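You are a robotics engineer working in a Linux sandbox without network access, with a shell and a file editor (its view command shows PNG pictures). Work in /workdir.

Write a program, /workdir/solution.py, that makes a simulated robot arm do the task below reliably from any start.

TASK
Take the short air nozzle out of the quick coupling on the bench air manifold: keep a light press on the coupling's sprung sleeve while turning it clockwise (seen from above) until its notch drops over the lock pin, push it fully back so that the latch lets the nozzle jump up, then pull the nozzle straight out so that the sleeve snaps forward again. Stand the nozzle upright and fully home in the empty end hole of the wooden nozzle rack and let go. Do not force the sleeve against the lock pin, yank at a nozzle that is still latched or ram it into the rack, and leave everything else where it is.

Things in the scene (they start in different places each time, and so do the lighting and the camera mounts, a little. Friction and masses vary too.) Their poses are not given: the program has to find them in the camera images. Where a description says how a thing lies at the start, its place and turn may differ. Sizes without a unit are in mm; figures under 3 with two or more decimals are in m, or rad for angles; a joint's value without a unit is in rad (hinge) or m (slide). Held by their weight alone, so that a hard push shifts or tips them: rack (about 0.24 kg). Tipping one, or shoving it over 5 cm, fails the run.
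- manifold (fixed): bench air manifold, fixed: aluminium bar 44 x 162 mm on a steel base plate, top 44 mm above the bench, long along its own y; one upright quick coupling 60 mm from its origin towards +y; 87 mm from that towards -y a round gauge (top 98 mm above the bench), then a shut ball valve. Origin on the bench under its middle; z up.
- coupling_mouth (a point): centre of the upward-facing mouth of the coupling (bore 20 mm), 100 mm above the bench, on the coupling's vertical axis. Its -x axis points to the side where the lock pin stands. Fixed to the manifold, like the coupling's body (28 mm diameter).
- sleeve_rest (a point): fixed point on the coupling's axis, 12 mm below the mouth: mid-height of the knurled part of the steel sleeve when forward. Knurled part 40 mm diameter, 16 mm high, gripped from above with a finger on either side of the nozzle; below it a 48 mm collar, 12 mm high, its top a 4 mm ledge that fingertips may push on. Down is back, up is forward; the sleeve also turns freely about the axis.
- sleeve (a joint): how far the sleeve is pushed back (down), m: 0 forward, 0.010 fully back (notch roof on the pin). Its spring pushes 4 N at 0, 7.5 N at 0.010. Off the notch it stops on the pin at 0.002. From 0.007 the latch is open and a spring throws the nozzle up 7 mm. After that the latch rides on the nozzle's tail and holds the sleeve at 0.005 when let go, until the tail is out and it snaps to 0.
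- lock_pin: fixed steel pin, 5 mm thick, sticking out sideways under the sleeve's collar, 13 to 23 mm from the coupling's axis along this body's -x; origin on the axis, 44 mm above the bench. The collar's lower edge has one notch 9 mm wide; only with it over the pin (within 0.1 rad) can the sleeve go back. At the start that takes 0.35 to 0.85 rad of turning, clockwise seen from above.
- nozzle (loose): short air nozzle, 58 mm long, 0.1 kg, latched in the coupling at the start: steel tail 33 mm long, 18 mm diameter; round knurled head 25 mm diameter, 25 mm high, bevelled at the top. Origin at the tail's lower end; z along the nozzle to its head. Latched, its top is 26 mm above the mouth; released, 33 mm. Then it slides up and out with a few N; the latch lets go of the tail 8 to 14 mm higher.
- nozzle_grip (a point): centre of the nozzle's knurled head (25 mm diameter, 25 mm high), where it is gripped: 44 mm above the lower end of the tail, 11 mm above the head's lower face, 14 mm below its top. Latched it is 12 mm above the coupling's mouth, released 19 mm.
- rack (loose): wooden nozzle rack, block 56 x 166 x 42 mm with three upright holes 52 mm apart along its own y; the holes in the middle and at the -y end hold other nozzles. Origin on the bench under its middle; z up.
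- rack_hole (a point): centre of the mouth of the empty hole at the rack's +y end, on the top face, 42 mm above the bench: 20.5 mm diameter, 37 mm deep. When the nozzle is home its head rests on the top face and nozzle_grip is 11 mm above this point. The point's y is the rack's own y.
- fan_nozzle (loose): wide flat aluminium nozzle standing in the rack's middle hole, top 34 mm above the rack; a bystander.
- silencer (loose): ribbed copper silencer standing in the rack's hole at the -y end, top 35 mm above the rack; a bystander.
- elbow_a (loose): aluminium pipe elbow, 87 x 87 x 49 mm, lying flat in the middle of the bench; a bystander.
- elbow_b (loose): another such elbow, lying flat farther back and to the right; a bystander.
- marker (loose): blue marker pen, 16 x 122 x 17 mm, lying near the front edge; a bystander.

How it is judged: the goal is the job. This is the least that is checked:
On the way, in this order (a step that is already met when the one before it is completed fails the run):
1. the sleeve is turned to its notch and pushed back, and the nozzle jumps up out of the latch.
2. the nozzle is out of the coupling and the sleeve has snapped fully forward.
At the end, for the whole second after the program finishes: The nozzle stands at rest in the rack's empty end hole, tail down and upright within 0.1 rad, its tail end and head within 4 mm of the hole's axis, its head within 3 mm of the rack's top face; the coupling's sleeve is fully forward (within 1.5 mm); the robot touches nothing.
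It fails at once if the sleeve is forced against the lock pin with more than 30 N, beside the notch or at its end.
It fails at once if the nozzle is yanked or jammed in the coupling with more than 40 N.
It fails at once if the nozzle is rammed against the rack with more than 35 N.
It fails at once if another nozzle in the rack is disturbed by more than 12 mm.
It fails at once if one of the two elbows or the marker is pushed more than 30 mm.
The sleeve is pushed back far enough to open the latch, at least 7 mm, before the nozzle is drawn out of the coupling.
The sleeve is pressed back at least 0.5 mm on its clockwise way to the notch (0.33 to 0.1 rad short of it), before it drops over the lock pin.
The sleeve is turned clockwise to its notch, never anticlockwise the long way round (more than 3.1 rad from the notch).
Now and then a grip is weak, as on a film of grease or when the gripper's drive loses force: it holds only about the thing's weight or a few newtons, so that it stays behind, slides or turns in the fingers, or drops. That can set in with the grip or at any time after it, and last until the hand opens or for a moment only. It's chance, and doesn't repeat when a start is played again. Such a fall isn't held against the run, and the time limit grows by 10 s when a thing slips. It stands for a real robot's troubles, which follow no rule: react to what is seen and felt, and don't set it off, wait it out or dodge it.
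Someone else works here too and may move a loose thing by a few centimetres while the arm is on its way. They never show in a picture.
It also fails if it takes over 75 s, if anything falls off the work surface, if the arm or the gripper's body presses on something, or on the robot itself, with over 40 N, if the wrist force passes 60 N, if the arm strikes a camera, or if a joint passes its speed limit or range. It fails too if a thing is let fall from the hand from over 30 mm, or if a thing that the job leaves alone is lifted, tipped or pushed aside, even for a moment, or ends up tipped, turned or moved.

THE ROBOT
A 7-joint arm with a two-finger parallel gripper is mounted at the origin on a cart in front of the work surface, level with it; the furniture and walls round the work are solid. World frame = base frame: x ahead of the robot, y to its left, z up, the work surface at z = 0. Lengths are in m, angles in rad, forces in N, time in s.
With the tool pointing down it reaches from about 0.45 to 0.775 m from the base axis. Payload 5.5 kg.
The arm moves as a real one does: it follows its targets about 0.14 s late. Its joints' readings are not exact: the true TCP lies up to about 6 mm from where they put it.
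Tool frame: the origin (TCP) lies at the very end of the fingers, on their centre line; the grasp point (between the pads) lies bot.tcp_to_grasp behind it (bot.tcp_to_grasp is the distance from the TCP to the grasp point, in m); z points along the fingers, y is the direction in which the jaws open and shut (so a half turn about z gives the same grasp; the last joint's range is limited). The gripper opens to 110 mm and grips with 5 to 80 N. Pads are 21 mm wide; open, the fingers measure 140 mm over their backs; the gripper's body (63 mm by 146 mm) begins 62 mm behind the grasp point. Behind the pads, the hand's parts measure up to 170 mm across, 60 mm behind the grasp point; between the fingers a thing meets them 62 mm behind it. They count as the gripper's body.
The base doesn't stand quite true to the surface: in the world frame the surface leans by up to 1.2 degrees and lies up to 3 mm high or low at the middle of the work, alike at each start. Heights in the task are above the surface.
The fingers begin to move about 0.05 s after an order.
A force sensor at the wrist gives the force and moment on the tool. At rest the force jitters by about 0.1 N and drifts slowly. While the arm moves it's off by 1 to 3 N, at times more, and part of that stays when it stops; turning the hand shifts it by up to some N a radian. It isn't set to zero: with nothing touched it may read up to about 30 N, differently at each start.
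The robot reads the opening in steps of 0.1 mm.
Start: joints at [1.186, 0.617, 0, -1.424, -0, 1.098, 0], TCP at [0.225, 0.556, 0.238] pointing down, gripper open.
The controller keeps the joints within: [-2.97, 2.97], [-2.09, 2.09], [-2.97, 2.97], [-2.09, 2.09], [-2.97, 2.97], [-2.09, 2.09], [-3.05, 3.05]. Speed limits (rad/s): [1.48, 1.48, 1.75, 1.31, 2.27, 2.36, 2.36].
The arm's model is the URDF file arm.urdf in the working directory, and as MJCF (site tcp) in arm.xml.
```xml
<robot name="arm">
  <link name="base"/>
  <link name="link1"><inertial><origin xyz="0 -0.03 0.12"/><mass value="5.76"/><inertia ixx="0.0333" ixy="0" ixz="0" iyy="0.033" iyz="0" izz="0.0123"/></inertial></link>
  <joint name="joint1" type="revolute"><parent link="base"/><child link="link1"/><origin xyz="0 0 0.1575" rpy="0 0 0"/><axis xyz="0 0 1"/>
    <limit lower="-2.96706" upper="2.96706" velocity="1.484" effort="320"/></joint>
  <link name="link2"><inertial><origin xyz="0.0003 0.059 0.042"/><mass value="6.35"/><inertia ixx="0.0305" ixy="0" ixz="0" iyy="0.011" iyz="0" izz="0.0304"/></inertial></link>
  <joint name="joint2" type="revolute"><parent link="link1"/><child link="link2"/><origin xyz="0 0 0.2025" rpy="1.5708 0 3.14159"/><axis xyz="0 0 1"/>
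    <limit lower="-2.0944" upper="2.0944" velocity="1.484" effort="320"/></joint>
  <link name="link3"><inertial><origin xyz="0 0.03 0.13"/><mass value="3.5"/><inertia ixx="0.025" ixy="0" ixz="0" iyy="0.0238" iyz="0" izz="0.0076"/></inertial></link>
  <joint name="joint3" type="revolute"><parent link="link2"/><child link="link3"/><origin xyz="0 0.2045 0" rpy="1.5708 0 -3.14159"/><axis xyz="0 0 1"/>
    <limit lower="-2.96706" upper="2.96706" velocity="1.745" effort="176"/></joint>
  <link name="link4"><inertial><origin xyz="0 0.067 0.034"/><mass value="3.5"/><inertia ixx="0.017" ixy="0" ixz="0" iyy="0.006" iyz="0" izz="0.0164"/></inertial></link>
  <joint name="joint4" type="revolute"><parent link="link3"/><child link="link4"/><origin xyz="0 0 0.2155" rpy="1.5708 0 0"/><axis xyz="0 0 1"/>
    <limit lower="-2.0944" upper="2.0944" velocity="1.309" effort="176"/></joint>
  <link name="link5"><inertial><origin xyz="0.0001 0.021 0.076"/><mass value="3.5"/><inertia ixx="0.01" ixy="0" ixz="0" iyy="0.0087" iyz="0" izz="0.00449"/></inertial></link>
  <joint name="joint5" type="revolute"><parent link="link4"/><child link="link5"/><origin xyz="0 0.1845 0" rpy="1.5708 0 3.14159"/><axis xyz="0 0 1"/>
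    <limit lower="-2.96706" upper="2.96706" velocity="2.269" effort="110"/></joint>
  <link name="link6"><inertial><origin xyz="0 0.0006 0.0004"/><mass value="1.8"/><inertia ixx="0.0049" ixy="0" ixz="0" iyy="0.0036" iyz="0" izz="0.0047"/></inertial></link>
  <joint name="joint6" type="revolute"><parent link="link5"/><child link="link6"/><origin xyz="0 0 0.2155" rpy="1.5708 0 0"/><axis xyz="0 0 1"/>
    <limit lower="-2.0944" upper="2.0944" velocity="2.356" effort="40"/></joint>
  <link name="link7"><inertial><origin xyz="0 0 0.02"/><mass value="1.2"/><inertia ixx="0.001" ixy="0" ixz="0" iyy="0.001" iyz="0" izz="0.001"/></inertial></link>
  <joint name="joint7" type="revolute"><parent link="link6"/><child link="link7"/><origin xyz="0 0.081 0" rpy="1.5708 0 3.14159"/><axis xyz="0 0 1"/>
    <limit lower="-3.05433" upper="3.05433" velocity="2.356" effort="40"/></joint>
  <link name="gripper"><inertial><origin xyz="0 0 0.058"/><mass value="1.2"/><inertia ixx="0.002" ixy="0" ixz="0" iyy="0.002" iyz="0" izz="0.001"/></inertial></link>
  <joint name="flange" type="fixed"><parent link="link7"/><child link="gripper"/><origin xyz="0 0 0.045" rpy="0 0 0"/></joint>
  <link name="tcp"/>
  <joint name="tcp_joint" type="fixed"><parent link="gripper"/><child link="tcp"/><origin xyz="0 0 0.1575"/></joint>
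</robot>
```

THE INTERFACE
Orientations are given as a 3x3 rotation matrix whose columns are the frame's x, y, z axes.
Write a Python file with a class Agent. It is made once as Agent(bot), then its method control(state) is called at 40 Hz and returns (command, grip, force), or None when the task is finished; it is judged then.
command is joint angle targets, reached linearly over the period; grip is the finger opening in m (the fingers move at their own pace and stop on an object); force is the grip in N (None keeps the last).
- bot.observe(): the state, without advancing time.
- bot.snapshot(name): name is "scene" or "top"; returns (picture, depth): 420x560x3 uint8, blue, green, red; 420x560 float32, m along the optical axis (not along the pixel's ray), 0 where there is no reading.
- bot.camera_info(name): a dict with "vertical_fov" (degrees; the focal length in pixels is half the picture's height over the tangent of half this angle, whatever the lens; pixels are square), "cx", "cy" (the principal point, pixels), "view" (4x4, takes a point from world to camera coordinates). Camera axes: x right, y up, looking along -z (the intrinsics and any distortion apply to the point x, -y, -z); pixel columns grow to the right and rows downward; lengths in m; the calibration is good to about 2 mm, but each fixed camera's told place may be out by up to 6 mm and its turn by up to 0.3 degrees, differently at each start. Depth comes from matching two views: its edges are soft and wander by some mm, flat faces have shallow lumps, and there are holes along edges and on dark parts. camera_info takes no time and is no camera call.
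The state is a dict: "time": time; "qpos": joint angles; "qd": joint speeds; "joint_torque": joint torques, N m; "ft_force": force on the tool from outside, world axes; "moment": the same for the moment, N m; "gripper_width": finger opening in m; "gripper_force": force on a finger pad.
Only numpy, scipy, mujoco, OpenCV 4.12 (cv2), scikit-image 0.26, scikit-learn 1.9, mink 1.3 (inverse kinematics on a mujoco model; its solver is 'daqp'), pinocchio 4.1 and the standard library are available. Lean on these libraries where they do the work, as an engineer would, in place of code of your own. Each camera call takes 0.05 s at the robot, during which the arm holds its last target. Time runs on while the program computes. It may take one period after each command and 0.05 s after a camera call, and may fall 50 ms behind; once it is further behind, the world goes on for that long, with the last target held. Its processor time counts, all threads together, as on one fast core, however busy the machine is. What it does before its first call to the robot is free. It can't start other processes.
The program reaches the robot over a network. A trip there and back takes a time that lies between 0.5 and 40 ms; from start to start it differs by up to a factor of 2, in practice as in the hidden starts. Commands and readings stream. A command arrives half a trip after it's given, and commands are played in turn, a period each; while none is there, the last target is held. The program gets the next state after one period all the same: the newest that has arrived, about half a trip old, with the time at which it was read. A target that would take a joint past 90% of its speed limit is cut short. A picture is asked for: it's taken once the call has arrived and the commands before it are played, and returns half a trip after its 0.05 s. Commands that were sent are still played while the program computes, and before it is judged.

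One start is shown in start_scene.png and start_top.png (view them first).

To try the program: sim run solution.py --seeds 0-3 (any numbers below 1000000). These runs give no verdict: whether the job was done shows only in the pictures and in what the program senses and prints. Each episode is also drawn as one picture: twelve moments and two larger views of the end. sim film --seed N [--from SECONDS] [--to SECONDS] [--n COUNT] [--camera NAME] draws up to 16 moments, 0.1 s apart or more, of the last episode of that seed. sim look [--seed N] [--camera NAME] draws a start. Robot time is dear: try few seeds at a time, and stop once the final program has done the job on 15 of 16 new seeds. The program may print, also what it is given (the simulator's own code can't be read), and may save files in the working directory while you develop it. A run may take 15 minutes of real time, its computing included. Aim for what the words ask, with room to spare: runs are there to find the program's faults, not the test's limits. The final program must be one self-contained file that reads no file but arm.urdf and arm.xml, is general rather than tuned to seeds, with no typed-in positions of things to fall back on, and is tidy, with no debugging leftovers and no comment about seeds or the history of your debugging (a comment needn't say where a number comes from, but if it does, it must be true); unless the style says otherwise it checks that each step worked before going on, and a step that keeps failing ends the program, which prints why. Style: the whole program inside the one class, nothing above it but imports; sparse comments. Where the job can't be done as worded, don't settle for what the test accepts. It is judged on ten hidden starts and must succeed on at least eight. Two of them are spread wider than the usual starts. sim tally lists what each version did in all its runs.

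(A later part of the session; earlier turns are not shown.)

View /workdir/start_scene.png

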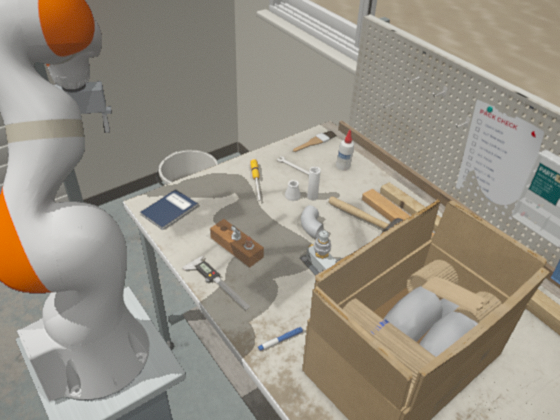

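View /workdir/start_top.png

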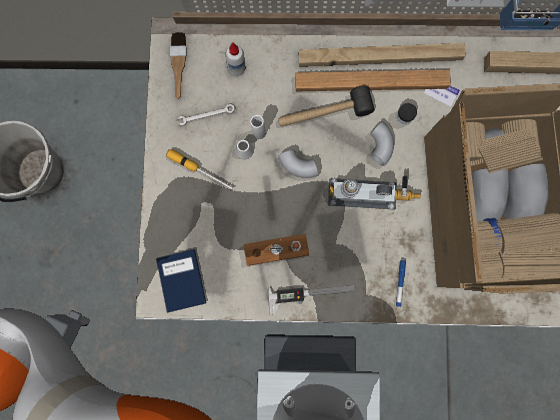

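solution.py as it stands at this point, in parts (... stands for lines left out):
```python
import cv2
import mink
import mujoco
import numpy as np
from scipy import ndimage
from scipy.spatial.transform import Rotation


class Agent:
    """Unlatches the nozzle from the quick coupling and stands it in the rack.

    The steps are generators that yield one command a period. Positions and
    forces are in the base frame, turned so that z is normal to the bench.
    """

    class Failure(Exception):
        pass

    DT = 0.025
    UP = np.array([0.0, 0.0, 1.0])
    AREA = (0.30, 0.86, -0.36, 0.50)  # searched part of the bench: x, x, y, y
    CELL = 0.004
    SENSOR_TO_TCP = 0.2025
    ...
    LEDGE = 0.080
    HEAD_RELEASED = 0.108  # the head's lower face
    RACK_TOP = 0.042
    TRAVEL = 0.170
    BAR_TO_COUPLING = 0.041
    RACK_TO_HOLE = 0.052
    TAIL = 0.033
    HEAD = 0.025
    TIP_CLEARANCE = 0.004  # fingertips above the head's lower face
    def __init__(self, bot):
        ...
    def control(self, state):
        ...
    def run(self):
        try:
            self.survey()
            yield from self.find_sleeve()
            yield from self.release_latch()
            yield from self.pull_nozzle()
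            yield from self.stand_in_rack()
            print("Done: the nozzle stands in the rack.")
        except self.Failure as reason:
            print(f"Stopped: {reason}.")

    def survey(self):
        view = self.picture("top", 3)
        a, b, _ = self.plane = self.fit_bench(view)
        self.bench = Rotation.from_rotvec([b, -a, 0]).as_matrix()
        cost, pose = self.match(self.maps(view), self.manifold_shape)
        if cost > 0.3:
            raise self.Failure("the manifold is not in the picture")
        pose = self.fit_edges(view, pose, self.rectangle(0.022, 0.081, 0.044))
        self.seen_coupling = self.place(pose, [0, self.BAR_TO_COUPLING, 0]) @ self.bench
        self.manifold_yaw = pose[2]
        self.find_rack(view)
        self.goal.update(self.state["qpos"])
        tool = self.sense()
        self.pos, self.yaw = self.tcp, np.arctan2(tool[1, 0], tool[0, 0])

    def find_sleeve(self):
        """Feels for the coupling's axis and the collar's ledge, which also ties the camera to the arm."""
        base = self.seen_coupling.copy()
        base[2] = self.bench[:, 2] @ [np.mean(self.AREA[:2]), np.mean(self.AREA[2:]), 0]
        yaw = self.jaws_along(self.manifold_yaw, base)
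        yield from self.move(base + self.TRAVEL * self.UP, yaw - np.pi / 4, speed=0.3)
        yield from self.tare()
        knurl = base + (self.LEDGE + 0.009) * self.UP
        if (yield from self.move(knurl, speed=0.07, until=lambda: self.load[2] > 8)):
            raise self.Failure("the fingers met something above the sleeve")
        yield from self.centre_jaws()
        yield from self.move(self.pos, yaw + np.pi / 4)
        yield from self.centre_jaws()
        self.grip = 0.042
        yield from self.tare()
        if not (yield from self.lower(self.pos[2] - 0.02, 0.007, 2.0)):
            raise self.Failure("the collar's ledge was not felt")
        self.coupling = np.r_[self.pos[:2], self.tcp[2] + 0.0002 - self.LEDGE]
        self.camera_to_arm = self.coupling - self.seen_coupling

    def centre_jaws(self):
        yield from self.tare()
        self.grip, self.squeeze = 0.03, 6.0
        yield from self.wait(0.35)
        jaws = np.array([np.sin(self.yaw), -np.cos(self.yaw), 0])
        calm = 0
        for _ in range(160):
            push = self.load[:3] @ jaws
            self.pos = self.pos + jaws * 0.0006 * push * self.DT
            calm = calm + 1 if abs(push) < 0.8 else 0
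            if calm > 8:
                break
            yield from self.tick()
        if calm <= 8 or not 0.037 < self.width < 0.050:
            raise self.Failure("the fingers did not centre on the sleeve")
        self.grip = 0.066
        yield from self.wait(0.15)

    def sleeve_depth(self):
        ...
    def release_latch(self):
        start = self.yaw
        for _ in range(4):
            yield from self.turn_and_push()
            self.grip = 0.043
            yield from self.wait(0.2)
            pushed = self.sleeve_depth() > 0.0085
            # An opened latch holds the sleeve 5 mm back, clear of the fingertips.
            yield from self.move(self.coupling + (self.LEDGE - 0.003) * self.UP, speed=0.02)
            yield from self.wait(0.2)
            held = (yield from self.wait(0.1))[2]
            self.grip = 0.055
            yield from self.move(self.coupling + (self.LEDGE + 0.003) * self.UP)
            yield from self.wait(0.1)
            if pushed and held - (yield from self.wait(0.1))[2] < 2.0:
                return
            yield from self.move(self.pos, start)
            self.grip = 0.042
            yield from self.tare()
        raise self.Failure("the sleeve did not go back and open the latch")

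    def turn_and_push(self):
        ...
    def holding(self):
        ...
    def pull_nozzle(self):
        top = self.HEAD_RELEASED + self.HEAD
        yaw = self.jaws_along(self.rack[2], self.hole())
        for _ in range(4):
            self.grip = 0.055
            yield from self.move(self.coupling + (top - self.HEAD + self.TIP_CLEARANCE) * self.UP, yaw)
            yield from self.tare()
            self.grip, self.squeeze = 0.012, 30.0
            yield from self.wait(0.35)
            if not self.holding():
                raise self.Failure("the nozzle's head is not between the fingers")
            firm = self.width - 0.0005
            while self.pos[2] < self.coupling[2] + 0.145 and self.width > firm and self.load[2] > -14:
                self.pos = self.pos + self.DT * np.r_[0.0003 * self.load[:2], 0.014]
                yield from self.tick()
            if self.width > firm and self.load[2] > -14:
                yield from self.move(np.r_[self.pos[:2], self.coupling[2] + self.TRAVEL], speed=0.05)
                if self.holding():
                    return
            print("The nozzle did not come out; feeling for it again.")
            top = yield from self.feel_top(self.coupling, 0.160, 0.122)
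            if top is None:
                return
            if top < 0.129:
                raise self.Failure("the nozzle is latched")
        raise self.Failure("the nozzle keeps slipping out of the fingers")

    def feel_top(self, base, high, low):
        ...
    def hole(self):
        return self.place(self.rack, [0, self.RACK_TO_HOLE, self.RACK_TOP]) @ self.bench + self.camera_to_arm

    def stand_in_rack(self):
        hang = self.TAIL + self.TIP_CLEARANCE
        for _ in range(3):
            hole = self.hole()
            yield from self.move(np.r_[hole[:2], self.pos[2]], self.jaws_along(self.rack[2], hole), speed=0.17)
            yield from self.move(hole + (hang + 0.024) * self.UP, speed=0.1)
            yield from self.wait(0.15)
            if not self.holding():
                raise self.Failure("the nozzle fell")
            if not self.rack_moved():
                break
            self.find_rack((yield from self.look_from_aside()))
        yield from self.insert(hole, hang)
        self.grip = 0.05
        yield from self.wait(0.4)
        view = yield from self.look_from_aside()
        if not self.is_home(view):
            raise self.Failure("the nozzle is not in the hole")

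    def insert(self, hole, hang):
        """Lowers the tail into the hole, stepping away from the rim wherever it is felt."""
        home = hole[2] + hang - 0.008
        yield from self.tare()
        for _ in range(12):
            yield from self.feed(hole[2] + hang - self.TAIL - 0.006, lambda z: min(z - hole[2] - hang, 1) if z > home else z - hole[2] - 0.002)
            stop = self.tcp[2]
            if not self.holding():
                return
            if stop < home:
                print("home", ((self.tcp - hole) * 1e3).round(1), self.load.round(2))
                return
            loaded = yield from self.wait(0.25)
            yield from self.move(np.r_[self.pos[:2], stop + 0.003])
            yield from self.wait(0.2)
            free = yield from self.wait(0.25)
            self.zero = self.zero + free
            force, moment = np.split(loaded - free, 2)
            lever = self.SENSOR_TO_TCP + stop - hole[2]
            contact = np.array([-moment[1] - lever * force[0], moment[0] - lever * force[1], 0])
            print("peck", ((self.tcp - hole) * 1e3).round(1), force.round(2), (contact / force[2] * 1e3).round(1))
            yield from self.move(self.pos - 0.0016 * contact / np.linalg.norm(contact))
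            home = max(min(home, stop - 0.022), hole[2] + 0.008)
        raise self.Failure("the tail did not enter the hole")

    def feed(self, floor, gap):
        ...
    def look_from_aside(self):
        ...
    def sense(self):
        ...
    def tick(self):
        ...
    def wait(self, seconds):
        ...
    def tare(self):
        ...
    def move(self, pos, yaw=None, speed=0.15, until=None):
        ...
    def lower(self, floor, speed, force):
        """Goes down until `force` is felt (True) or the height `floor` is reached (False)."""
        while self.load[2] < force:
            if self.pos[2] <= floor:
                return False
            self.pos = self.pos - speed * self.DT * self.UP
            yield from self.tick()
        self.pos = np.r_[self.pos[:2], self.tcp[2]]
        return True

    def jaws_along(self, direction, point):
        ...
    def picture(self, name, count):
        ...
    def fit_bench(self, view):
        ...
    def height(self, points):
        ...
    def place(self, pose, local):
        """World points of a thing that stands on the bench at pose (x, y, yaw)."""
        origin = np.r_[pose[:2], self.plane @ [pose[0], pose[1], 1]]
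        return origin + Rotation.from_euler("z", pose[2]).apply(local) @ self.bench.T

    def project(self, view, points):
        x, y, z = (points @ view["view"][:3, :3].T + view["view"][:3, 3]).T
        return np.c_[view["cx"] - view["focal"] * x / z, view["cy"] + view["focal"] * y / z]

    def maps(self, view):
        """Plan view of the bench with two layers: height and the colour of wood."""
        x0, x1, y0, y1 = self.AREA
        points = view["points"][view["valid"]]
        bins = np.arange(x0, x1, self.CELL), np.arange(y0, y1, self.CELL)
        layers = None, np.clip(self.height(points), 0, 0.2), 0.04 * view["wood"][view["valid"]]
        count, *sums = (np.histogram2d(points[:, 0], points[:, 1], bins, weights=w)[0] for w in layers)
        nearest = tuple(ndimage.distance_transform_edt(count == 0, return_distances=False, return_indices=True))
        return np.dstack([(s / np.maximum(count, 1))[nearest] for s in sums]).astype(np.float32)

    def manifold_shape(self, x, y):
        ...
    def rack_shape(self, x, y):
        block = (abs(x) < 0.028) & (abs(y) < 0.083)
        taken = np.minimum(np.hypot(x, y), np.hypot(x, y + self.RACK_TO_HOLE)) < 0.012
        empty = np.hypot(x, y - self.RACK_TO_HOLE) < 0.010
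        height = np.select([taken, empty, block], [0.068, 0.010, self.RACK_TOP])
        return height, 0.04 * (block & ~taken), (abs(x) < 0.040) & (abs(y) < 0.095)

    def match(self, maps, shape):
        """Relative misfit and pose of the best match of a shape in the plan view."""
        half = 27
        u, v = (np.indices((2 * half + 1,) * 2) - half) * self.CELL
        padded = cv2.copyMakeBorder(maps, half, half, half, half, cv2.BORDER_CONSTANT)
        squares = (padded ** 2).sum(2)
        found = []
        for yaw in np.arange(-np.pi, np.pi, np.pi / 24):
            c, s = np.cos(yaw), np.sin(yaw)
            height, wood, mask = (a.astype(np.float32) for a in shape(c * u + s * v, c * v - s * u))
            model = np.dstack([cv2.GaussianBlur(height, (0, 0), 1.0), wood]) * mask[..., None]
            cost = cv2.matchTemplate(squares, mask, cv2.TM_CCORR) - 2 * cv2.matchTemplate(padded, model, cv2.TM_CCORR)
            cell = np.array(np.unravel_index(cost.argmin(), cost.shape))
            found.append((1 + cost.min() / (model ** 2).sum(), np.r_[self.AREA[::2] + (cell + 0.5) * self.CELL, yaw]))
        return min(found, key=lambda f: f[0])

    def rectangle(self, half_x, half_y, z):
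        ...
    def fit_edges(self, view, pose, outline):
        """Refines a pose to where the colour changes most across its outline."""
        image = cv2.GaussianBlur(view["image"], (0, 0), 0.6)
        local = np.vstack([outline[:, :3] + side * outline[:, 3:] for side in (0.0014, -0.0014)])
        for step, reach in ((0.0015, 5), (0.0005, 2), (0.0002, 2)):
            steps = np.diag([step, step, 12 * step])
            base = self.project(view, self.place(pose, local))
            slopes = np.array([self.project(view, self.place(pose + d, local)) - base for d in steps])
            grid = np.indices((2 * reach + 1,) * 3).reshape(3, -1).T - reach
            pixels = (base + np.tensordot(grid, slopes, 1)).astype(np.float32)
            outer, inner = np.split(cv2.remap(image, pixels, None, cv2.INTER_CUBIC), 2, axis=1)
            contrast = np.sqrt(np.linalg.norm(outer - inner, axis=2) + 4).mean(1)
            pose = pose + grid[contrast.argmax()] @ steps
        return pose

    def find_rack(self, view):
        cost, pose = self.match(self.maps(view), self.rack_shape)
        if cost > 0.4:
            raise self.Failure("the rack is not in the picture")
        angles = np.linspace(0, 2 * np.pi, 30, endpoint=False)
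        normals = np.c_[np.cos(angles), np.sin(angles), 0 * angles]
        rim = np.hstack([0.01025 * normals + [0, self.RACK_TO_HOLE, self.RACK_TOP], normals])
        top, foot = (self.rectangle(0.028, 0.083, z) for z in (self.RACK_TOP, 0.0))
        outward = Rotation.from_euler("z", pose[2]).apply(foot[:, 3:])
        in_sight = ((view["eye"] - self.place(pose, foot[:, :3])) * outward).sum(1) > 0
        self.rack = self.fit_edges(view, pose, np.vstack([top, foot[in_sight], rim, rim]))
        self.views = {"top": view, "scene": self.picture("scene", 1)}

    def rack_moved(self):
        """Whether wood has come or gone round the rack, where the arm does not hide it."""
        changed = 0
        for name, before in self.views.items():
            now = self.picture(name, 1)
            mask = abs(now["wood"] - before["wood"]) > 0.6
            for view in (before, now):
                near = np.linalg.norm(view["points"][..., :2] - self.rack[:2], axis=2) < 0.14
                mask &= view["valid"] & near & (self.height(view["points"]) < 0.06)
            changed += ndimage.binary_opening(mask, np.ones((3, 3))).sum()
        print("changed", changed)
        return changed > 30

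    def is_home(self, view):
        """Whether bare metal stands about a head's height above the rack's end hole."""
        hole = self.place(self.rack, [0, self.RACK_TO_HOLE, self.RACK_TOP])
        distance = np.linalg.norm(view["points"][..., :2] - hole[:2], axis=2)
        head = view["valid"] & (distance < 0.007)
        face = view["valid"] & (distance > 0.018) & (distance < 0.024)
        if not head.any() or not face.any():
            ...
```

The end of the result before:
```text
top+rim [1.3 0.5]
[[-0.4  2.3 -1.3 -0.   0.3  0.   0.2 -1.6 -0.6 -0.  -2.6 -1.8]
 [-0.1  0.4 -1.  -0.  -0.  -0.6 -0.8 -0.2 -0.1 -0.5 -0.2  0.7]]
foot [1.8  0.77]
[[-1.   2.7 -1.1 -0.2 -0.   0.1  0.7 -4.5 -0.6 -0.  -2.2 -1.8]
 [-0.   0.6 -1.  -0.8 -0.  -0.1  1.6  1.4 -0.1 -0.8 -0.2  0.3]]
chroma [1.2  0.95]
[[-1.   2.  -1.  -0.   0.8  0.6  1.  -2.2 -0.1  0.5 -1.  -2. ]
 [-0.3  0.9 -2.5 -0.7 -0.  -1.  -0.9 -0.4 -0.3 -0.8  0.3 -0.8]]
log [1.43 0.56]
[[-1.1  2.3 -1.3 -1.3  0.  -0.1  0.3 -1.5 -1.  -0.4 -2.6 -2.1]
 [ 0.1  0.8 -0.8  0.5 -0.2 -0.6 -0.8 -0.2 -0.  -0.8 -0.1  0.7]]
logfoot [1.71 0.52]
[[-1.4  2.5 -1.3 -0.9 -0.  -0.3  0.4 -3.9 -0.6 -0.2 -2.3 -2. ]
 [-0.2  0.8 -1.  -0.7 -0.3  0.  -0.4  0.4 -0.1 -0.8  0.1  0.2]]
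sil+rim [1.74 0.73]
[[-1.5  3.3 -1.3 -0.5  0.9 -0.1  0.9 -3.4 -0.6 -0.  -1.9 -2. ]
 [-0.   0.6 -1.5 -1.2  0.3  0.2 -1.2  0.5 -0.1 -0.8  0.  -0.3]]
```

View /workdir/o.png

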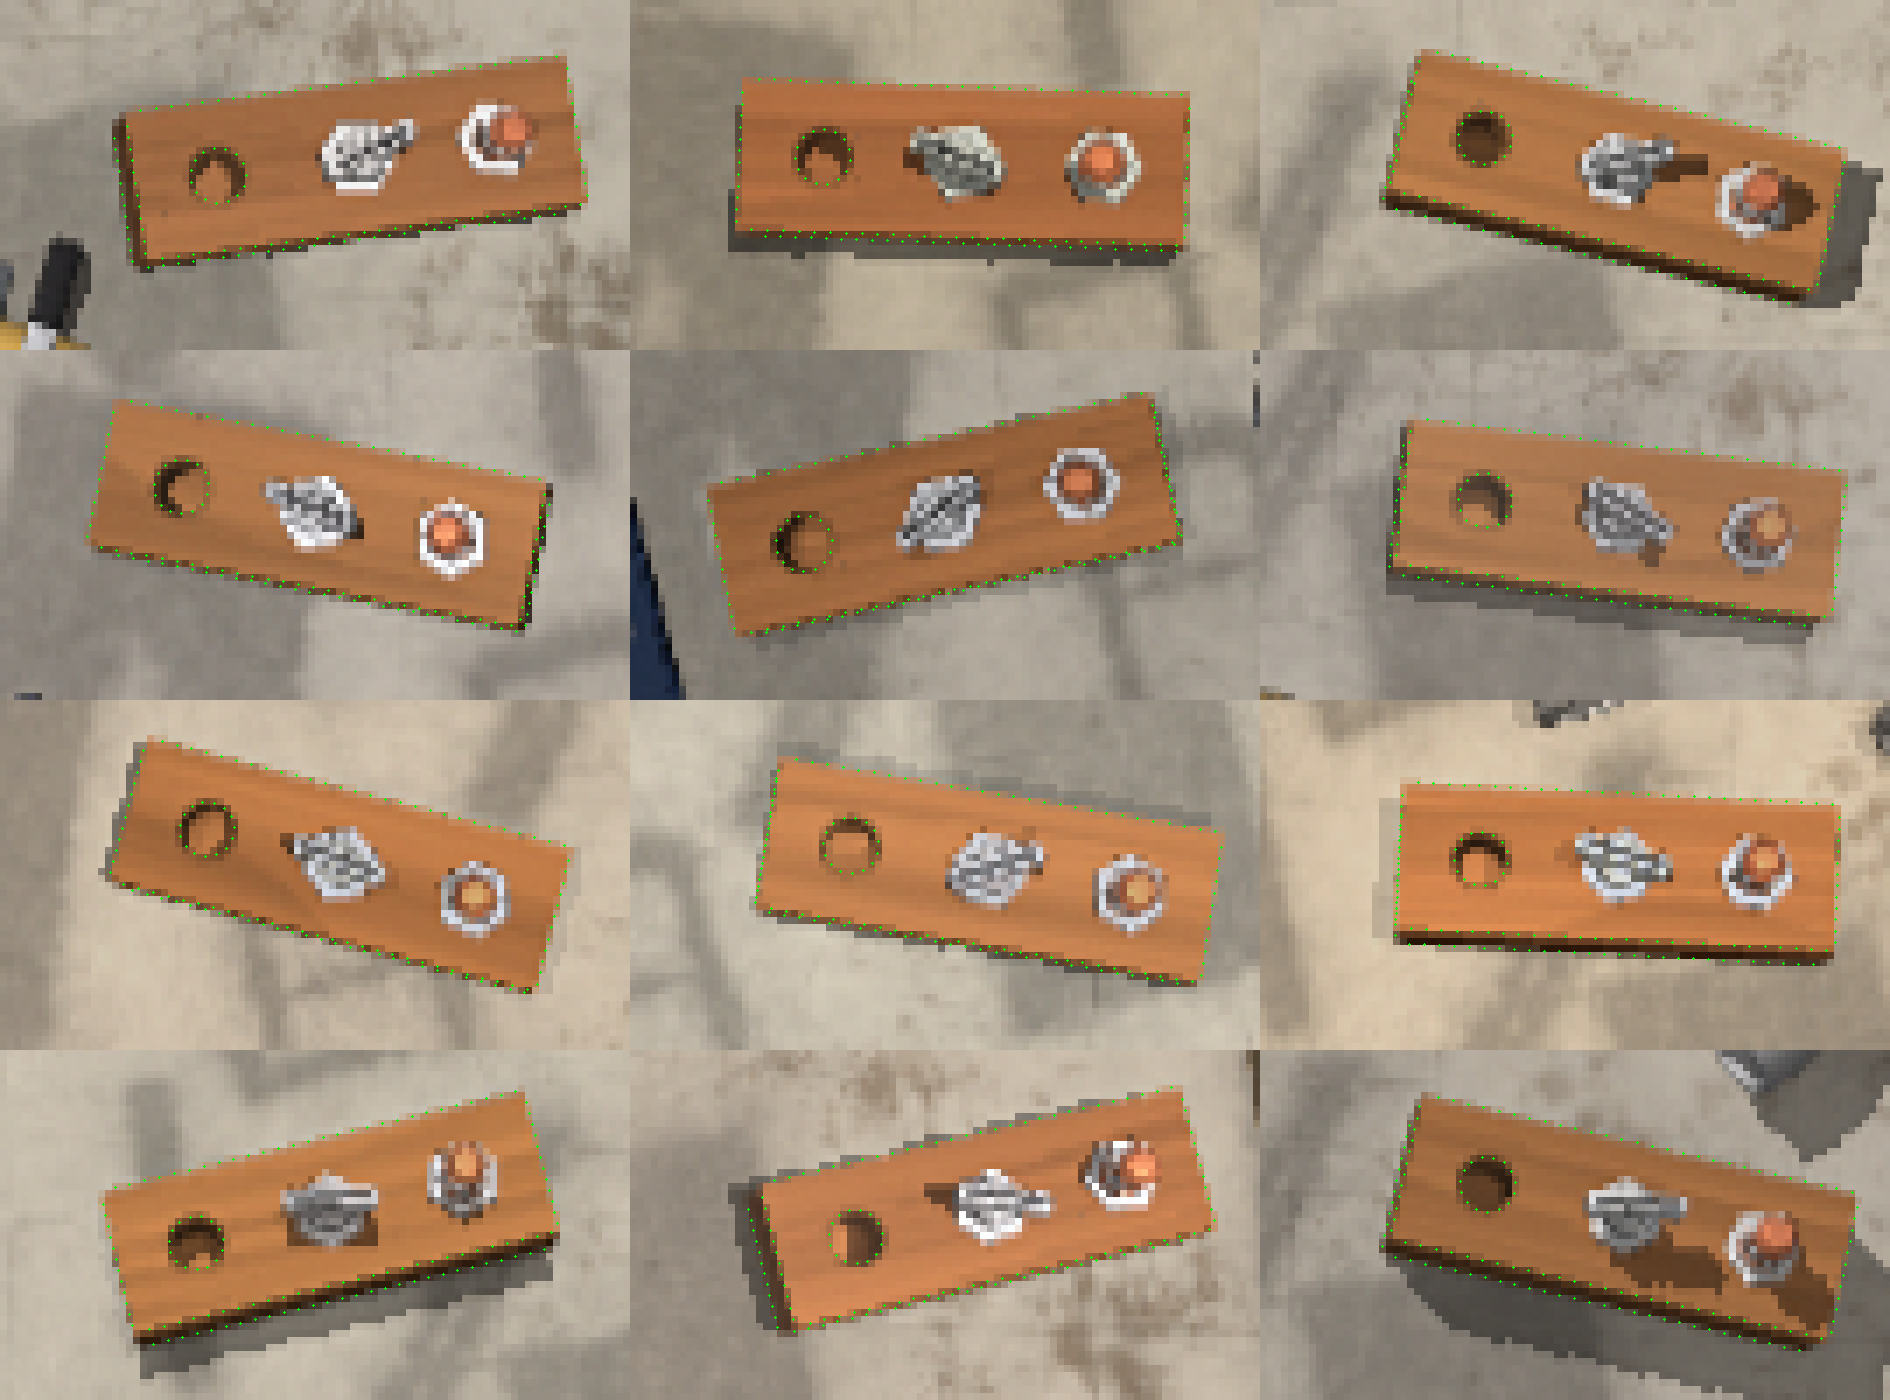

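```bash
cd /workdir; cp solution.py v1.py; cat > head.py <<'E'
import itertools

import cv2
import mink
import mujoco
import numpy as np
from scipy import ndimage
from scipy.spatial.transform import Rotation


class Agent:
    """Unlatches the nozzle from the quick coupling and stands it in the rack.

    The steps are generators that yield one command a period. The arm works in
    the base frame turned so that z is normal to the bench; the hand has a yaw
    and a lean about its jaw axis. A thing's pose is (x, y, yaw) on the bench.
    """

    class Failure(Exception):
        pass

    DT = 0.025
    UP = np.array([0.0, 0.0, 1.0])
    JOINT_SPEEDS = np.array([1.48, 1.48, 1.75, 1.31, 2.27, 2.36, 2.36])
    SENSOR_TO_TCP = 0.2025
    HALF_PAD = 0.0105
    AREA = (0.30, 0.86, -0.36, 0.50)  # searched part of the bench: x, x, y, y
    CELL = 0.004

    # Heights above the bench.
    LEDGE = 0.080
    RELEASED_TOP = 0.133
    RACK_TOP = 0.042
    TRAVEL = 0.170

    BAR_TO_COUPLING = 0.041
    HOLE = (0.0, 0.052, RACK_TOP)
    TAIL = 0.033
    HEAD = 0.025
    TIP_CLEARANCE = 0.004  # fingertips short of the head's lower face

    def __init__(self, bot):
        self.bot = bot
        self.model = mujoco.MjModel.from_xml_path("arm.xml")
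        self.goal = mink.Configuration(self.model)
        self.actual = mink.Configuration(self.model)
        self.tool_task = mink.FrameTask("tcp", "site", 1.0, 0.3)
        self.elbow_task = mink.PostureTask(self.model, [0, 0, 0.05, 0, 0, 0, 0])
        self.elbow_task.set_target(np.zeros(7))
        self.limits = [mink.ConfigurationLimit(self.model, min_distance_from_limits=0.02)]
        self.grip, self.squeeze = 0.075, 10.0
        self.zero = np.zeros(6)
        self.program = self.run()

    def control(self, state):
        self.state = state
        return next(self.program, None)

    def run(self):
        try:
            self.survey()
            yield from self.find_sleeve()
            yield from self.release_latch()
            yield from self.pull_nozzle()
            yaw, lean = self.yaw, 0.0
            for tries_left in (2, 1, 0):
                if self.holding():
                    yield from self.stand_in_rack(yaw, lean)
                view = yield from self.look_from(*self.parked)
                if self.is_home(view):
                    print("Done: the nozzle stands in the rack.")
                    return
                if tries_left:
                    print("The nozzle is not in the rack; looking for it on the bench.")
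                    self.find_rack(view)
                    yaw, lean = yield from self.pick_up(view)
            raise self.Failure("the nozzle keeps falling")
        except self.Failure as reason:
            print(f"Stopped: {reason}.")

    def survey(self):
        view = self.first_view = self.picture("top", 3)
        a, b, _ = self.plane = self.fit_bench(view)
        self.bench = Rotation.from_rotvec([b, -a, 0]).as_matrix()
        misfit, pose = self.match(self.plan_view(view), self.manifold_shape)
        if misfit > 0.3:
            raise self.Failure("the manifold is not in the picture")
        pose, _ = self.fit_edges(view, pose, self.rectangle(0.022, 0.081, 0.044))
        self.seen_coupling = self.place(pose, [0, self.BAR_TO_COUPLING, 0]) @ self.bench
        self.manifold_yaw = pose[2]
        self.find_rack(view)
        self.goal.update(self.state["qpos"])
        tool = self.sense()
        self.pos, self.yaw, self.lean = self.tcp, np.arctan2(tool[1, 0], tool[0, 0]), 0.0
        self.parked = self.pos.copy(), self.yaw

    # The sleeve

    def find_sleeve(self):
        """Feels for the coupling's axis and the collar's ledge, which also ties the camera to the arm."""
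        base = self.seen_coupling.copy()
        base[2] = self.bench[:, 2] @ [np.mean(self.AREA[:2]), np.mean(self.AREA[2:]), 0]
        yaw = self.jaws_along(self.manifold_yaw, base)
        yield from self.move(base + self.TRAVEL * self.UP, yaw - np.pi / 4, speed=0.3)
        yield from self.tare()
        knurl = base + (self.LEDGE + 0.009) * self.UP
        if (yield from self.move(knurl, speed=0.07, until=lambda: self.load[2] > 8)):
            raise self.Failure("the fingers met something above the sleeve")
        yield from self.centre_jaws()
        yield from self.move(self.pos, yaw + np.pi / 4)
        yield from self.centre_jaws()
        self.grip = 0.042
        yield from self.tare()
        if not (yield from self.lower(self.pos[2] - 0.02, 0.007, 2.0)):
            raise self.Failure("the collar's ledge was not felt")
        self.coupling = np.r_[self.pos[:2], self.tcp[2] - self.LEDGE]
        self.camera_to_arm = self.coupling - self.seen_coupling

    def centre_jaws(self):
        jaws = self.attitude(self.yaw, 0.0)[:, 1]
        for _ in range(3):
            yield from self.tare()
            self.grip, self.squeeze = 0.03, 6.0
            yield from self.wait(0.35)
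            calm = 0
            for _ in range(160):
                push = self.load[:3] @ jaws
                self.pos = self.pos + 0.0006 * push * self.DT * jaws
                calm = calm + 1 if abs(push) < 0.8 else 0
                if calm > 8:
                    break
                yield from self.tick()
            width, self.grip = self.width, 0.066
            yield from self.wait(0.15)
            if calm > 8 and 0.037 < width < 0.0405:
                return
            if calm > 8 and 0.046 < width < 0.0485:  # on the collar, below the knurl
                yield from self.move(self.pos + 0.007 * self.UP)
        raise self.Failure("the fingers did not centre on the sleeve")

    def sleeve_depth(self):
        return self.coupling[2] + self.LEDGE - self.tcp[2]

    def release_latch(self):
        first_yaw = self.yaw
        for _ in range(4):
            yield from self.turn_and_push()
            pushed = self.sleeve_depth() > 0.0085
            self.grip = 0.043
            yield from self.wait(0.2)
            # An opened latch holds the sleeve 5 mm back, so its spring is not felt at 3 mm.
            yield from self.move(self.coupling + (self.LEDGE - 0.003) * self.UP, speed=0.02)
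            yield from self.wait(0.2)
            spring = (yield from self.wait(0.1))[2]
            self.grip = 0.055
            yield from self.move(self.coupling + (self.LEDGE + 0.003) * self.UP)
            yield from self.wait(0.1)
            spring -= (yield from self.wait(0.1))[2]
            if pushed and spring < 2.0:
                return
            print("The latch is still shut; gripping the sleeve anew.")
            yield from self.move(self.pos, first_yaw)
            self.grip = 0.042
            yield from self.tare()
        raise self.Failure("the sleeve did not go back and open the latch")

    def turn_and_push(self):
        """Turns the sleeve clockwise under a light press and follows it down its notch to the stop."""
        yield from self.lower(self.coupling[2] + self.LEDGE - 0.0105, 0.003, 7.0)
        self.grip, self.squeeze = 0.03, 10.0
        yield from self.wait(0.2)
        in_notch, last_yaw = min(self.sleeve_depth(), 0.0025) + 0.0012, self.yaw - 1.15
        for _ in range(480):
            depth, press, twist = self.sleeve_depth(), self.load[2], self.load[5]
            if (depth > 0.0085 and press > 10.5) or self.yaw < last_yaw or abs(twist) > 0.35:
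                return
            sink, turn = np.clip(0.0003 * (10.0 - press), -0.003, 0.003), 0.0
            if depth < in_notch:
                turn = -np.interp(press, [5.0, 8.0], [0.12, 0.25])
            elif press < 9.5:
                sink = 0.005 if depth < 0.008 else 0.002
            else:
                sink = 0.0003 * (12.0 - press)
                if depth < 0.007:
                    turn = 0.06 if twist > 0.12 else -0.06
            self.pos = self.pos - sink * self.DT * self.UP
            self.yaw += turn * self.DT
            yield from self.tick()

    # The nozzle

    def holding(self):
        return 0.0215 < self.width < 0.028

    def take_hold(self):
        self.grip, self.squeeze = 0.012, 30.0
        yield from self.wait(0.4)

    def pull_nozzle(self):
        top, yaw = self.RELEASED_TOP, self.jaws_along(self.rack[2], self.hole())
        self.tail_in_hand = np.array([0, 0, self.TAIL + self.TIP_CLEARANCE])
        for _ in range(4):
            yield from self.move(self.coupling + (top - self.HEAD + self.TIP_CLEARANCE) * self.UP, yaw)
            yield from self.tare()
            yield from self.take_hold()
            firm = self.width - 0.0005
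            while self.holding() and self.width > firm and self.load[2] > -16:
                if self.pos[2] > self.coupling[2] + 0.145:
                    yield from self.rise()
                    if self.holding():
                        return
                    break
                self.pos = self.pos + self.DT * np.r_[0.0003 * self.load[:2], 0.014]
                yield from self.tick()
            print("The nozzle did not come out; feeling for it again.")
            top = yield from self.feel_top()
            if top is None:
                return
            if top < self.RELEASED_TOP - 0.004:
                yield from self.move(self.coupling + (self.LEDGE + 0.003) * self.UP, speed=0.06)
                self.grip = 0.042
                yield from self.tare()
                yield from self.release_latch()
                top = self.RELEASED_TOP
        raise self.Failure("the nozzle does not come out of the coupling")

    def feel_top(self):
        """Height at which the shut fingers meet the nozzle in the coupling, or None if it is gone."""
        self.grip = 0.055
        yield from self.wait(0.2)
        yield from self.move(self.coupling + 0.162 * self.UP)
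        self.grip = 0.004
        yield from self.tare()
        touched = yield from self.lower(self.coupling[2] + 0.120, 0.012, 1.2)
        top = self.tcp[2] - self.coupling[2]
        yield from self.move(self.pos + 0.004 * self.UP)
        self.grip = 0.055
        yield from self.wait(0.3)
        return top if touched else None

    # The rack

    def hole(self):
        return self.place(self.rack, self.HOLE) @ self.bench + self.camera_to_arm

    def entry(self, yaw, lean):
        """Where the TCP is when the tail's end is in the hole's mouth."""
        return self.hole() - self.attitude(yaw, lean) @ self.tail_in_hand

    def stand_in_rack(self, yaw, lean):
        for _ in range(3):
            entry = self.entry(yaw, lean)
            yield from self.move(np.r_[entry[:2], self.pos[2]], yaw, lean, speed=0.17)
            if self.holding() and not self.rack_moved():
                yield from self.move(entry + 0.022 * self.UP, speed=0.1)
                if (yield from self.insert(entry)):
                    self.grip = 0.05
                    yield from self.wait(0.4)
                    return
            if not self.holding():
                return
            print("The rack has been moved; looking again.")
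            self.find_rack((yield from self.look_from(self.beside_rack(), yaw, lean)))
        raise self.Failure("the rack does not stay in place")

    def insert(self, entry):
        """Lowers the tail into the hole; each touch on the rim narrows down where the hole is.

        Returns False if the nozzle is lost or the rack has been moved.
        """
        spots = entry[:2] + np.moveaxis(np.indices((61, 61)) - 30, 0, -1) * 0.0004
        belief = (1 + ((spots - entry[:2]) ** 2).sum(2) / 0.004 ** 2) ** -2.0
        lever = self.attitude(self.yaw, self.lean) @ (self.tail_in_hand + [0, 0, self.SENSOR_TO_TCP])
        inside = entry[2] - 0.011
        for attempt in range(12):
            if self.rack_moved():
                return False
            if attempt == 0:
                yield from self.tare()
            touch = yield from self.feed(entry[2], inside)
            if not self.holding():
                return False
            if touch < inside:
                return True
            spot = self.tcp[:2]
            loaded = yield from self.wait(0.25)
            yield from self.move(np.r_[spot, self.tcp[2] + 0.0035])
            yield from self.wait(0.15)
            free = yield from self.wait(0.25)
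            self.zero = self.zero + free
            force, moment = np.split(loaded - free, 2)
            press = max(force[2], 0.5)
            contact = np.cross(self.UP, moment - np.cross(lever, force))[:2] / press
            print("peck", ((self.tcp - entry) * 1e3).round(1), round((touch - entry[2]) * 1e3, 1), force.round(2), (contact * 1e3).round(1))
            offsets = spot - spots
            distance = np.linalg.norm(offsets, axis=2) + 1e-6
            misfit = np.linalg.norm(contact - 0.008 * offsets / distance[..., None], axis=2) / (0.002 + 0.03 / press)
            belief *= (np.exp(-misfit ** 2 / 2) + 0.02) * np.interp(distance, [0.0012, 0.0025], [0.02, 1.0])
            best = spots.reshape(-1, 2)[ndimage.gaussian_filter(belief, 2.5).argmax()]
            yield from self.move(np.r_[best, self.pos[2]], speed=0.02)
            inside = max(min(inside, touch - 0.015), entry[2] - 0.028)
        raise self.Failure("the tail did not enter the hole")

    def feed(self, mouth, inside):
        """Goes down, yielding sideways, until something resists; returns the height where that began."""
        load, touch = np.zeros(3), None
        for _ in range(400):
            load += 0.4 * (self.load[:3] - load)
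            z = self.tcp[2]
            if load[2] < 1.2:
                clear = z > mouth + 0.006 or mouth - self.TAIL + 0.007 < z < inside + 0.004
                touch, sink = None, 0.013 if clear else 0.006
            else:
                if touch is None:
                    touch, self.pos = z, np.r_[self.pos[:2], z - 0.0003]
                firm = 5.0 if touch < inside else 11.0
                if load[2] > firm or (touch >= inside and z < touch - 0.004):
                    return touch
                sink = 0.00025 * (firm + 4.0 - load[2])
            if not self.holding():
                return z
            if z < mouth - self.TAIL - 0.014:
                raise self.Failure("the rack was not felt under the nozzle")
            aside = load[:2] - np.clip(load[:2], -0.3, 0.3)
            self.pos = self.pos + self.DT * np.r_[0.0006 * aside, -sink]
            yield from self.tick()
        raise self.Failure("the nozzle sticks on its way into the hole")

    def beside_rack(self):
        """A place for the hand from which the wrist does not hide the rack from the top camera."""
        eye = self.first_view["eye"]
        hidden = self.rack[1] + 0.34 * np.sign(eye[1] - self.rack[1])
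        y = eye[1] + (hidden - eye[1]) * (1 - (self.TRAVEL + 0.284) / eye[2])
        return np.array([np.mean(self.AREA[:2]) - 0.05, y, self.coupling[2] + self.TRAVEL])

    def look_from(self, pos, yaw, lean=0.0):
        yield from self.rise()
        yield from self.move(pos, yaw, lean, speed=0.17 if self.holding() else 0.3)
        yield from self.wait(0.25)
        return self.picture("top", 3)

    # A fallen nozzle

    def pick_up(self, view):
        """Grips the lying nozzle with a leaning hand; returns the yaw and lean that hold it upright at the rack."""
        face, heading = self.find_fallen(view)
        obstacles = view["points"][view["valid"]] @ self.bench + self.camera_to_arm
        axis = np.array([np.cos(heading), np.sin(heading), 0])
        along = np.clip((obstacles - face) @ axis, -self.TAIL, self.HEAD)
        apart = np.linalg.norm((obstacles - face - along[:, None] * axis)[:, :2], axis=1) > 0.019
        obstacles = obstacles[apart & (obstacles[:, 2] > face[2] + 0.003)]
        grasp, upright = self.plan_pick(face, heading, obstacles)

        self.grip = 0.045
        yield from self.move(np.r_[grasp[:2], self.coupling[2] + self.TRAVEL], *grasp[3:], speed=0.25)
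        yield from self.move(grasp[:3] + 0.010 * self.UP, speed=0.1)
        yield from self.tare()
        yield from self.lower(grasp[2] - 0.009, 0.006, 2.0)
        yield from self.move(np.r_[grasp[:2], self.tcp[2] + 0.0015])
        yield from self.wait(0.2)
        yield from self.take_hold()
        if not self.holding():
            self.grip = 0.045
            yield from self.wait(0.3)
        yield from self.rise()
        return upright

    def plan_pick(self, face, heading, obstacles):
        """Finds a grasp and a way of holding the nozzle over the hole that the arm can reach freely."""
        axis = np.array([np.cos(heading), np.sin(heading), 0])
        travel = self.coupling[2] + self.TRAVEL
        for slant, side in itertools.product(np.radians([35, 45, 25, 55, 15]), (1, -1)):
            yaw, lean = self.nearest_yaw(heading + (side < 0) * np.pi, face, 2 * np.pi), side * slant
            tip = face + axis * (self.TIP_CLEARANCE + self.HALF_PAD * np.cos(slant))
            tip[2] += 0.0015 + self.HALF_PAD * np.sin(slant) - self.HEAD / 2
            self.tail_in_hand = (face - self.TAIL * axis - tip) @ self.attitude(yaw, lean)
            grasp, above = np.r_[tip, yaw, lean], np.r_[tip[:2], travel, yaw, lean]
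            q = self.rehearse(self.goal.q, [np.r_[self.pos, self.yaw, self.lean], above, grasp, above], obstacles)
            if q is None:
                continue
            for turn in np.radians([0, 45, -45, 90, -90]):
                direction = self.rack[2] - side * np.pi / 2 + turn
                upright = self.nearest_yaw(direction, self.hole(), 2 * np.pi), lean - side * np.pi / 2
                entry = self.entry(*upright)
                stops = [above, np.r_[entry[:2], travel, upright], np.r_[entry - 0.025 * self.UP, upright]]
                if self.rehearse(q, stops, obstacles) is not None:
                    return grasp, upright
        raise self.Failure("the fallen nozzle cannot be reached safely")

    def rehearse(self, q, stops, obstacles):
        """Joint angles after passing the stops, or None if the way is blocked or beyond the joints."""
        # Fingers, gripper body and wrist as boxes in the tool frame: centre along z, half sizes.
        boxes = (-0.037, [0.013, 0.040, 0.037]), (-0.115, [0.037, 0.090, 0.047]), (-0.26, [0.07, 0.07, 0.10])
        arm, stride = mink.Configuration(self.model, q), 5
        for pose in np.vstack([self.path(a, b, 0.17)[::stride] for a, b in zip(stops, stops[1:])] + stops[-1:]):
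            local = (obstacles - pose[:3]) @ self.attitude(*pose[3:])
            if any((abs(local - z * self.UP) < half).all(1).sum() > 3 for z, half in boxes):
                return None
            before = arm.q
            self.solve(arm, pose, 3)
            too_fast = (abs(arm.q - before) > 0.8 * self.JOINT_SPEEDS * stride * self.DT).any()
            if too_fast or np.linalg.norm(self.tool_task.compute_error(arm)) > 0.001:
                return None
        return arm.q

    # Motion and touch

    def attitude(self, yaw, lean):
        return Rotation.from_euler("xyz", [np.pi, lean, yaw]).as_matrix()

    def nearest_yaw(self, yaw, point, period):
        """The equivalent yaw that keeps the last joint nearest to its middle at `point`."""
        middle = np.arctan2(point[1], point[0]) - np.pi
        return middle + (yaw - middle + period / 2) % period - period / 2

    def jaws_along(self, direction, point):
        return self.nearest_yaw(direction + np.pi / 2, point, np.pi)

    def sense(self):
        self.actual.update(self.state["qpos"])
        tool = self.actual.get_transform_frame_to_world("tcp", "site")
        self.tcp = tool.translation() @ self.bench
        self.load = np.r_[self.state["ft_force"] @ self.bench, self.state["moment"] @ self.bench] - self.zero
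        self.width = self.state["gripper_width"]
        return self.bench.T @ tool.rotation().as_matrix()

    def solve(self, arm, pose, iterations):
        turn = mink.SO3.from_matrix(self.bench @ self.attitude(*pose[3:]))
        self.tool_task.set_target(mink.SE3.from_rotation_and_translation(turn, self.bench @ pose[:3]))
        for _ in range(iterations):
            step = mink.solve_ik(arm, [self.tool_task, self.elbow_task], 1.0, "daqp", 1e-6, limits=self.limits)
            arm.integrate_inplace(step, 1.0)

    def tick(self):
        self.solve(self.goal, np.r_[self.pos, self.yaw, self.lean], 2)
        yield self.goal.q, self.grip, self.squeeze
        self.sense()

    def wait(self, seconds):
        """Holds still and returns the mean load."""
        loads = []
        for _ in range(round(seconds / self.DT)):
            yield from self.tick()
            loads.append(self.load)
        return np.mean(loads, axis=0)

    def tare(self):
        yield from self.wait(0.25)
        self.zero = self.zero + (yield from self.wait(0.15))
        self.sense()

    def path(self, start, end, speed):
        """Poses (x, y, z, yaw, lean), one a period, of a smooth move curved about the base."""
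        a, b = (np.r_[np.hypot(p[0], p[1]), np.arctan2(p[1], p[0]), p[2:]] for p in (start, end))
        length, change = np.linalg.norm(end[:3] - start[:3]), b - a
        turning = abs(change[3] - change[1]) / 0.95
        leaning = abs(change[4]) / 0.45 + 2.5 * max(abs(a[4]), abs(b[4])) * min(turning, 1)
        seconds = max(length / speed, 2.5 * length ** 0.5, turning, leaning, 0.1)
        s = np.linspace(0, 1, round(seconds / self.DT) + 1)[1:, None]
        radius, bearing, *rest = (a + change * s ** 3 * (10 - 15 * s + 6 * s * s)).T
        return np.column_stack([radius * np.cos(bearing), radius * np.sin(bearing), *rest])

    def move(self, pos, yaw=None, lean=None, speed=0.15, until=None):
        """Returns True if `until` cut the move short."""
        end = np.r_[pos, self.yaw if yaw is None else yaw, self.lean if lean is None else lean]
        for pose in self.path(np.r_[self.pos, self.yaw, self.lean], end, speed):
            self.pos, self.yaw, self.lean = pose[:3], pose[3], pose[4]
            yield from self.tick()
            if until and until():
                return True
        return False

    def rise(self):
        yield from self.move(np.r_[self.pos[:2], self.coupling[2] + self.TRAVEL], speed=0.06 if self.holding() else 0.15)

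    def lower(self, floor, speed, force):
        """Goes down until `force` is felt (True) or the height `floor` is reached (False)."""
        while self.load[2] < force:
            if self.pos[2] <= floor:
                return False
            self.pos = self.pos - speed * self.DT * self.UP
            yield from self.tick()
        self.pos = np.r_[self.pos[:2], self.tcp[2]]
        return True

E
python - <<'E'
s=open('v1.py').read();v=s[s.index("    # Vision"):]
v=v.replace("def maps(self, view)","def plan_view(self, view)").replace('"""Plan view of the bench with two layers: height and the colour of wood."""','"""Map of the bench with two layers: height and the colour of wood."""')
v=v.replace("self.RACK_TO_HOLE)","self.HOLE[1])").replace("[0, self.RACK_TO_HOLE, self.RACK_TOP]","self.HOLE")
v=v.replace('"""World points of a thing that stands on the bench at pose (x, y, yaw)."""','"""World position of a thing\'s points."""')
v=v.replace("def match(self, maps, shape)","def match(self, plan, shape)").replace("copyMakeBorder(maps","copyMakeBorder(plan")
v=v.replace('''((0.0015, 5), (0.0005, 2), (0.0002, 2))''','''((0.0015, 5), (0.0007, 3), (0.0005, 2), (0.0002, 2))''')
v=v.replace('''@ steps
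        return pose
''','''@ steps
        return pose, contrast.max()
''').replace('''to where the colour changes most across its outline.''','''to where the colour changes most across its outline; also returns that contrast.''')
v=v.replace('''    def match(self''','''    def lying_shape(self, x, y):
        head = (abs(y) < 0.0125) & (x > 0) & (x < self.HEAD)
        tail = (abs(y) < 0.009) & (x <= 0) & (x > -self.TAIL)
        height = np.select([head, tail], [0.020, 0.015])
        return height, 0 * height, (abs(y) < 0.03) & (abs(x + 0.004) < 0.05)

    def match(self''')
a=v.index("    def find_rack");b=v.index("    def rack_moved")
v=v[:a]+'''    def find_rack(self, view):
        misfit, pose = self.match(self.plan_view(view), self.rack_shape)
        if misfit > 0.4:
            raise self.Failure("the rack is not in the picture")
        angles = np.linspace(0, 2 * np.pi, 30, endpoint=False)
        normals = np.c_[np.cos(angles), np.sin(angles), 0 * angles]
        rim = np.hstack([0.01025 * normals + self.HOLE, normals])
        self.rack, _ = self.fit_edges(view, pose, np.vstack([self.rectangle(0.028, 0.083, self.RACK_TOP), rim]))
        self.views = {"top": view, "scene": self.picture("scene", 1)}

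    def find_fallen(self, view):
        """Centre of the head's lower face and the heading from tail to head, for a nozzle that lies flat."""
        before = self.plan_view(self.first_view)
        new = np.maximum(self.plan_view(view) - before, 0)
        misfit, pose = self.match(new, self.lying_shape)
        print("fallen", misfit, pose)
        if misfit > 0.5:
            raise self.Failure("the nozzle is lost: it does not lie in sight on the bench")
        head = self.rectangle(self.HEAD / 2, 0.0125, 0.0125) + [self.HEAD / 2, 0, 0, 0, 0, 0]
        tail = self.rectangle(self.TAIL / 2, 0.009, 0.011) - [self.TAIL / 2, 0, 0, 0, 0, 0]
        outline = np.vstack([head[head[:, 3] >= 0], tail[tail[:, 3] <= 0]])
        reversed_pose = pose + [-0.008 * np.cos(pose[2]), -0.008 * np.sin(pose[2]), np.pi]
        starts = [p + [0, 0, turn] for p in (pose, reversed_pose) for turn in (-0.15, 0, 0.15)]
        pose, _ = max((self.fit_edges(view, start, outline) for start in starts), key=lambda fit: fit[1])
        print("fallen", pose)
        return self.place(pose, [0, 0, self.HEAD / 2]) @ self.bench + self.camera_to_arm, pose[2]

'''+v[b:]
open('solution.py','w').write(open('head.py').read()+v)
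E
cat > drop.txt <<'E'

class Agent(Agent):
    def stand_in_rack(self,yaw,lean):
        if not hasattr(self,'dropped'):
            self.dropped=True
            rng=np.random.default_rng();e=self.entry(yaw,lean);u=rng.uniform(.25,.8)
            d0=np.linalg.norm(self.pos[:2]-e[:2]);tick=self.tick
            def t():
                if np.linalg.norm(self.pos[:2]-e[:2])<u*d0 and not hasattr(self,'t0'): self.t0=self.state['time'];self.grip=.03;print('DROP',self.t0,self.pos)
                if hasattr(self,'t0') and self.state['time']>self.t0+.3: self.grip=.012;self.tick=tick
                yield from tick()
            self.tick=t
        yield from super().stand_in_rack(yaw,lean)
E
sed -i "s/look_from_aside/look_from/" mkdev.py; python mkdev.py drop.txt; sim run dev.py --seeds 12-15
```

```text
seed 12: ran (28.57 s, 1.23 s of it while the program computed)
  peaks (forces smoothed over 0.04 s; joint_speed as a share of its limit): {'wrist_N': 13.01, 'joint_speed': 0.74}
  printed:
    TAG 22422_1635
       rack [ 0.4775  0.1405 -0.2342]
    0.0 find_sleeve
    11.0 release_latch
    11.0 turn_and_push
    18.9 pull_nozzle
    22.9 stand_in_rack
    DROP 23.375 [0.54317597 0.07381502 0.17487248]
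    24.1 look_from
    rise -0.021503990391969013 1.0 1.0
    The nozzle is not in the rack; looking for it on the bench.
       rack [ 0.4775  0.1405 -0.2342]
    26.1 pick_up
    fallen 0.15455294 [0.526      0.13       1.83259571]
    fallen [0.53237055 0.11907259 5.04138837]
    Stopped: the fallen nozzle cannot be reached safely.
       coupling [0.55942364 0.00815702 0.00487248] [ 0.00094044 -0.00158231  0.00388309] t 26.125
seed 13: ran (35.43 s, 1.15 s of it while the program computed)
  peaks (forces smoothed over 0.04 s; joint_speed as a share of its limit): {'wrist_N': 13.51, 'joint_speed': 0.74}
  printed:
    TAG 22422_1637
       rack [ 0.5217  0.2887 -0.3002]
    0.0 find_sleeve
    11.3 release_latch
    11.3 turn_and_push
    18.6 pull_nozzle
    The nozzle did not come out; feeling for it again.
    21.2 feel_top
    29.3 stand_in_rack
    DROP 30.1167 [0.54245593 0.15145292 0.17319716]
    31.1 look_from
    rise -0.02094499944330765 1.0 1.0
    The nozzle is not in the rack; looking for it on the bench.
       rack [ 0.5217  0.2887 -0.3002]
    33.0 pick_up
    fallen 0.16121566 [0.558      0.206      1.43989663]
    fallen [0.55605579 0.19556844 4.55508929]
    Stopped: the fallen nozzle cannot be reached safely.
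       coupling [0.50861167 0.02275651 0.00319716] [-0.00263679  0.00014641  0.0062436 ] t 33.0417
seed 14: ran (32.22 s, 1.26 s of it while the program computed)
  peaks (forces smoothed over 0.04 s; joint_speed as a share of its limit): {'wrist_N': 12.8, 'joint_speed': 0.75}
  printed:
    TAG 22422_1640
       rack [0.4278 0.1014 0.1333]
    0.0 find_sleeve
    12.0 release_latch
    12.0 turn_and_push
    19.6 pull_nozzle
    26.3 stand_in_rack
    DROP 27.15 [0.47940817 0.09195399 0.17546905]
    27.8 look_from
    rise -0.02740008493801773 1.0 1.0
    The nozzle is not in the rack; looking for it on the bench.
       rack [0.428  0.1012 0.1333]
    29.8 pick_up
    fallen 0.14221513 [0.514      0.11       0.65449847]
    fallen [0.5147     0.1102     0.83089847]
    Stopped: the fallen nozzle cannot be reached safely.
       coupling [ 0.56088902 -0.0548726   0.00546905] [ 0.002634   -0.00387803  0.00310434] t 29.825
seed 15: ran (31.85 s, 1.22 s of it while the program computed)
  peaks (forces smoothed over 0.04 s; joint_speed as a share of its limit): {'wrist_N': 13.91, 'joint_speed': 0.75}
  printed:
    TAG 22422_1638
       rack [ 0.488  -0.1285 -0.0901]
    0.0 find_sleeve
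    10.6 release_latch
    10.6 turn_and_push
    18.4 pull_nozzle
    25.2 stand_in_rack
    DROP 25.875 [0.50596882 0.08804012 0.17704434]
    26.8 look_from
    rise -0.020414378251145004 1.0 1.0
    The nozzle is not in the rack; looking for it on the bench.
       rack [ 0.488  -0.1285 -0.0901]
    29.4 pick_up
    fallen 0.08002555 [ 0.514       0.034      -1.43989663]
    fallen [ 0.5137      0.0338     -1.40509663]
    Stopped: the fallen nozzle cannot be reached safely.
       coupling [0.48361986 0.19947772 0.00704434] [ 0.00047365 -0.00088992 -0.0002469 ] t 29.45
seed 12 drawn, picture: /workdir/pics/film_25_12.png
seed 13 drawn, picture: /workdir/pics/film_25_13.png
seed 14 drawn, picture: /workdir/pics/film_25_14.png
seed 15 drawn, picture: /workdir/pics/film_25_15.png
4 run
```

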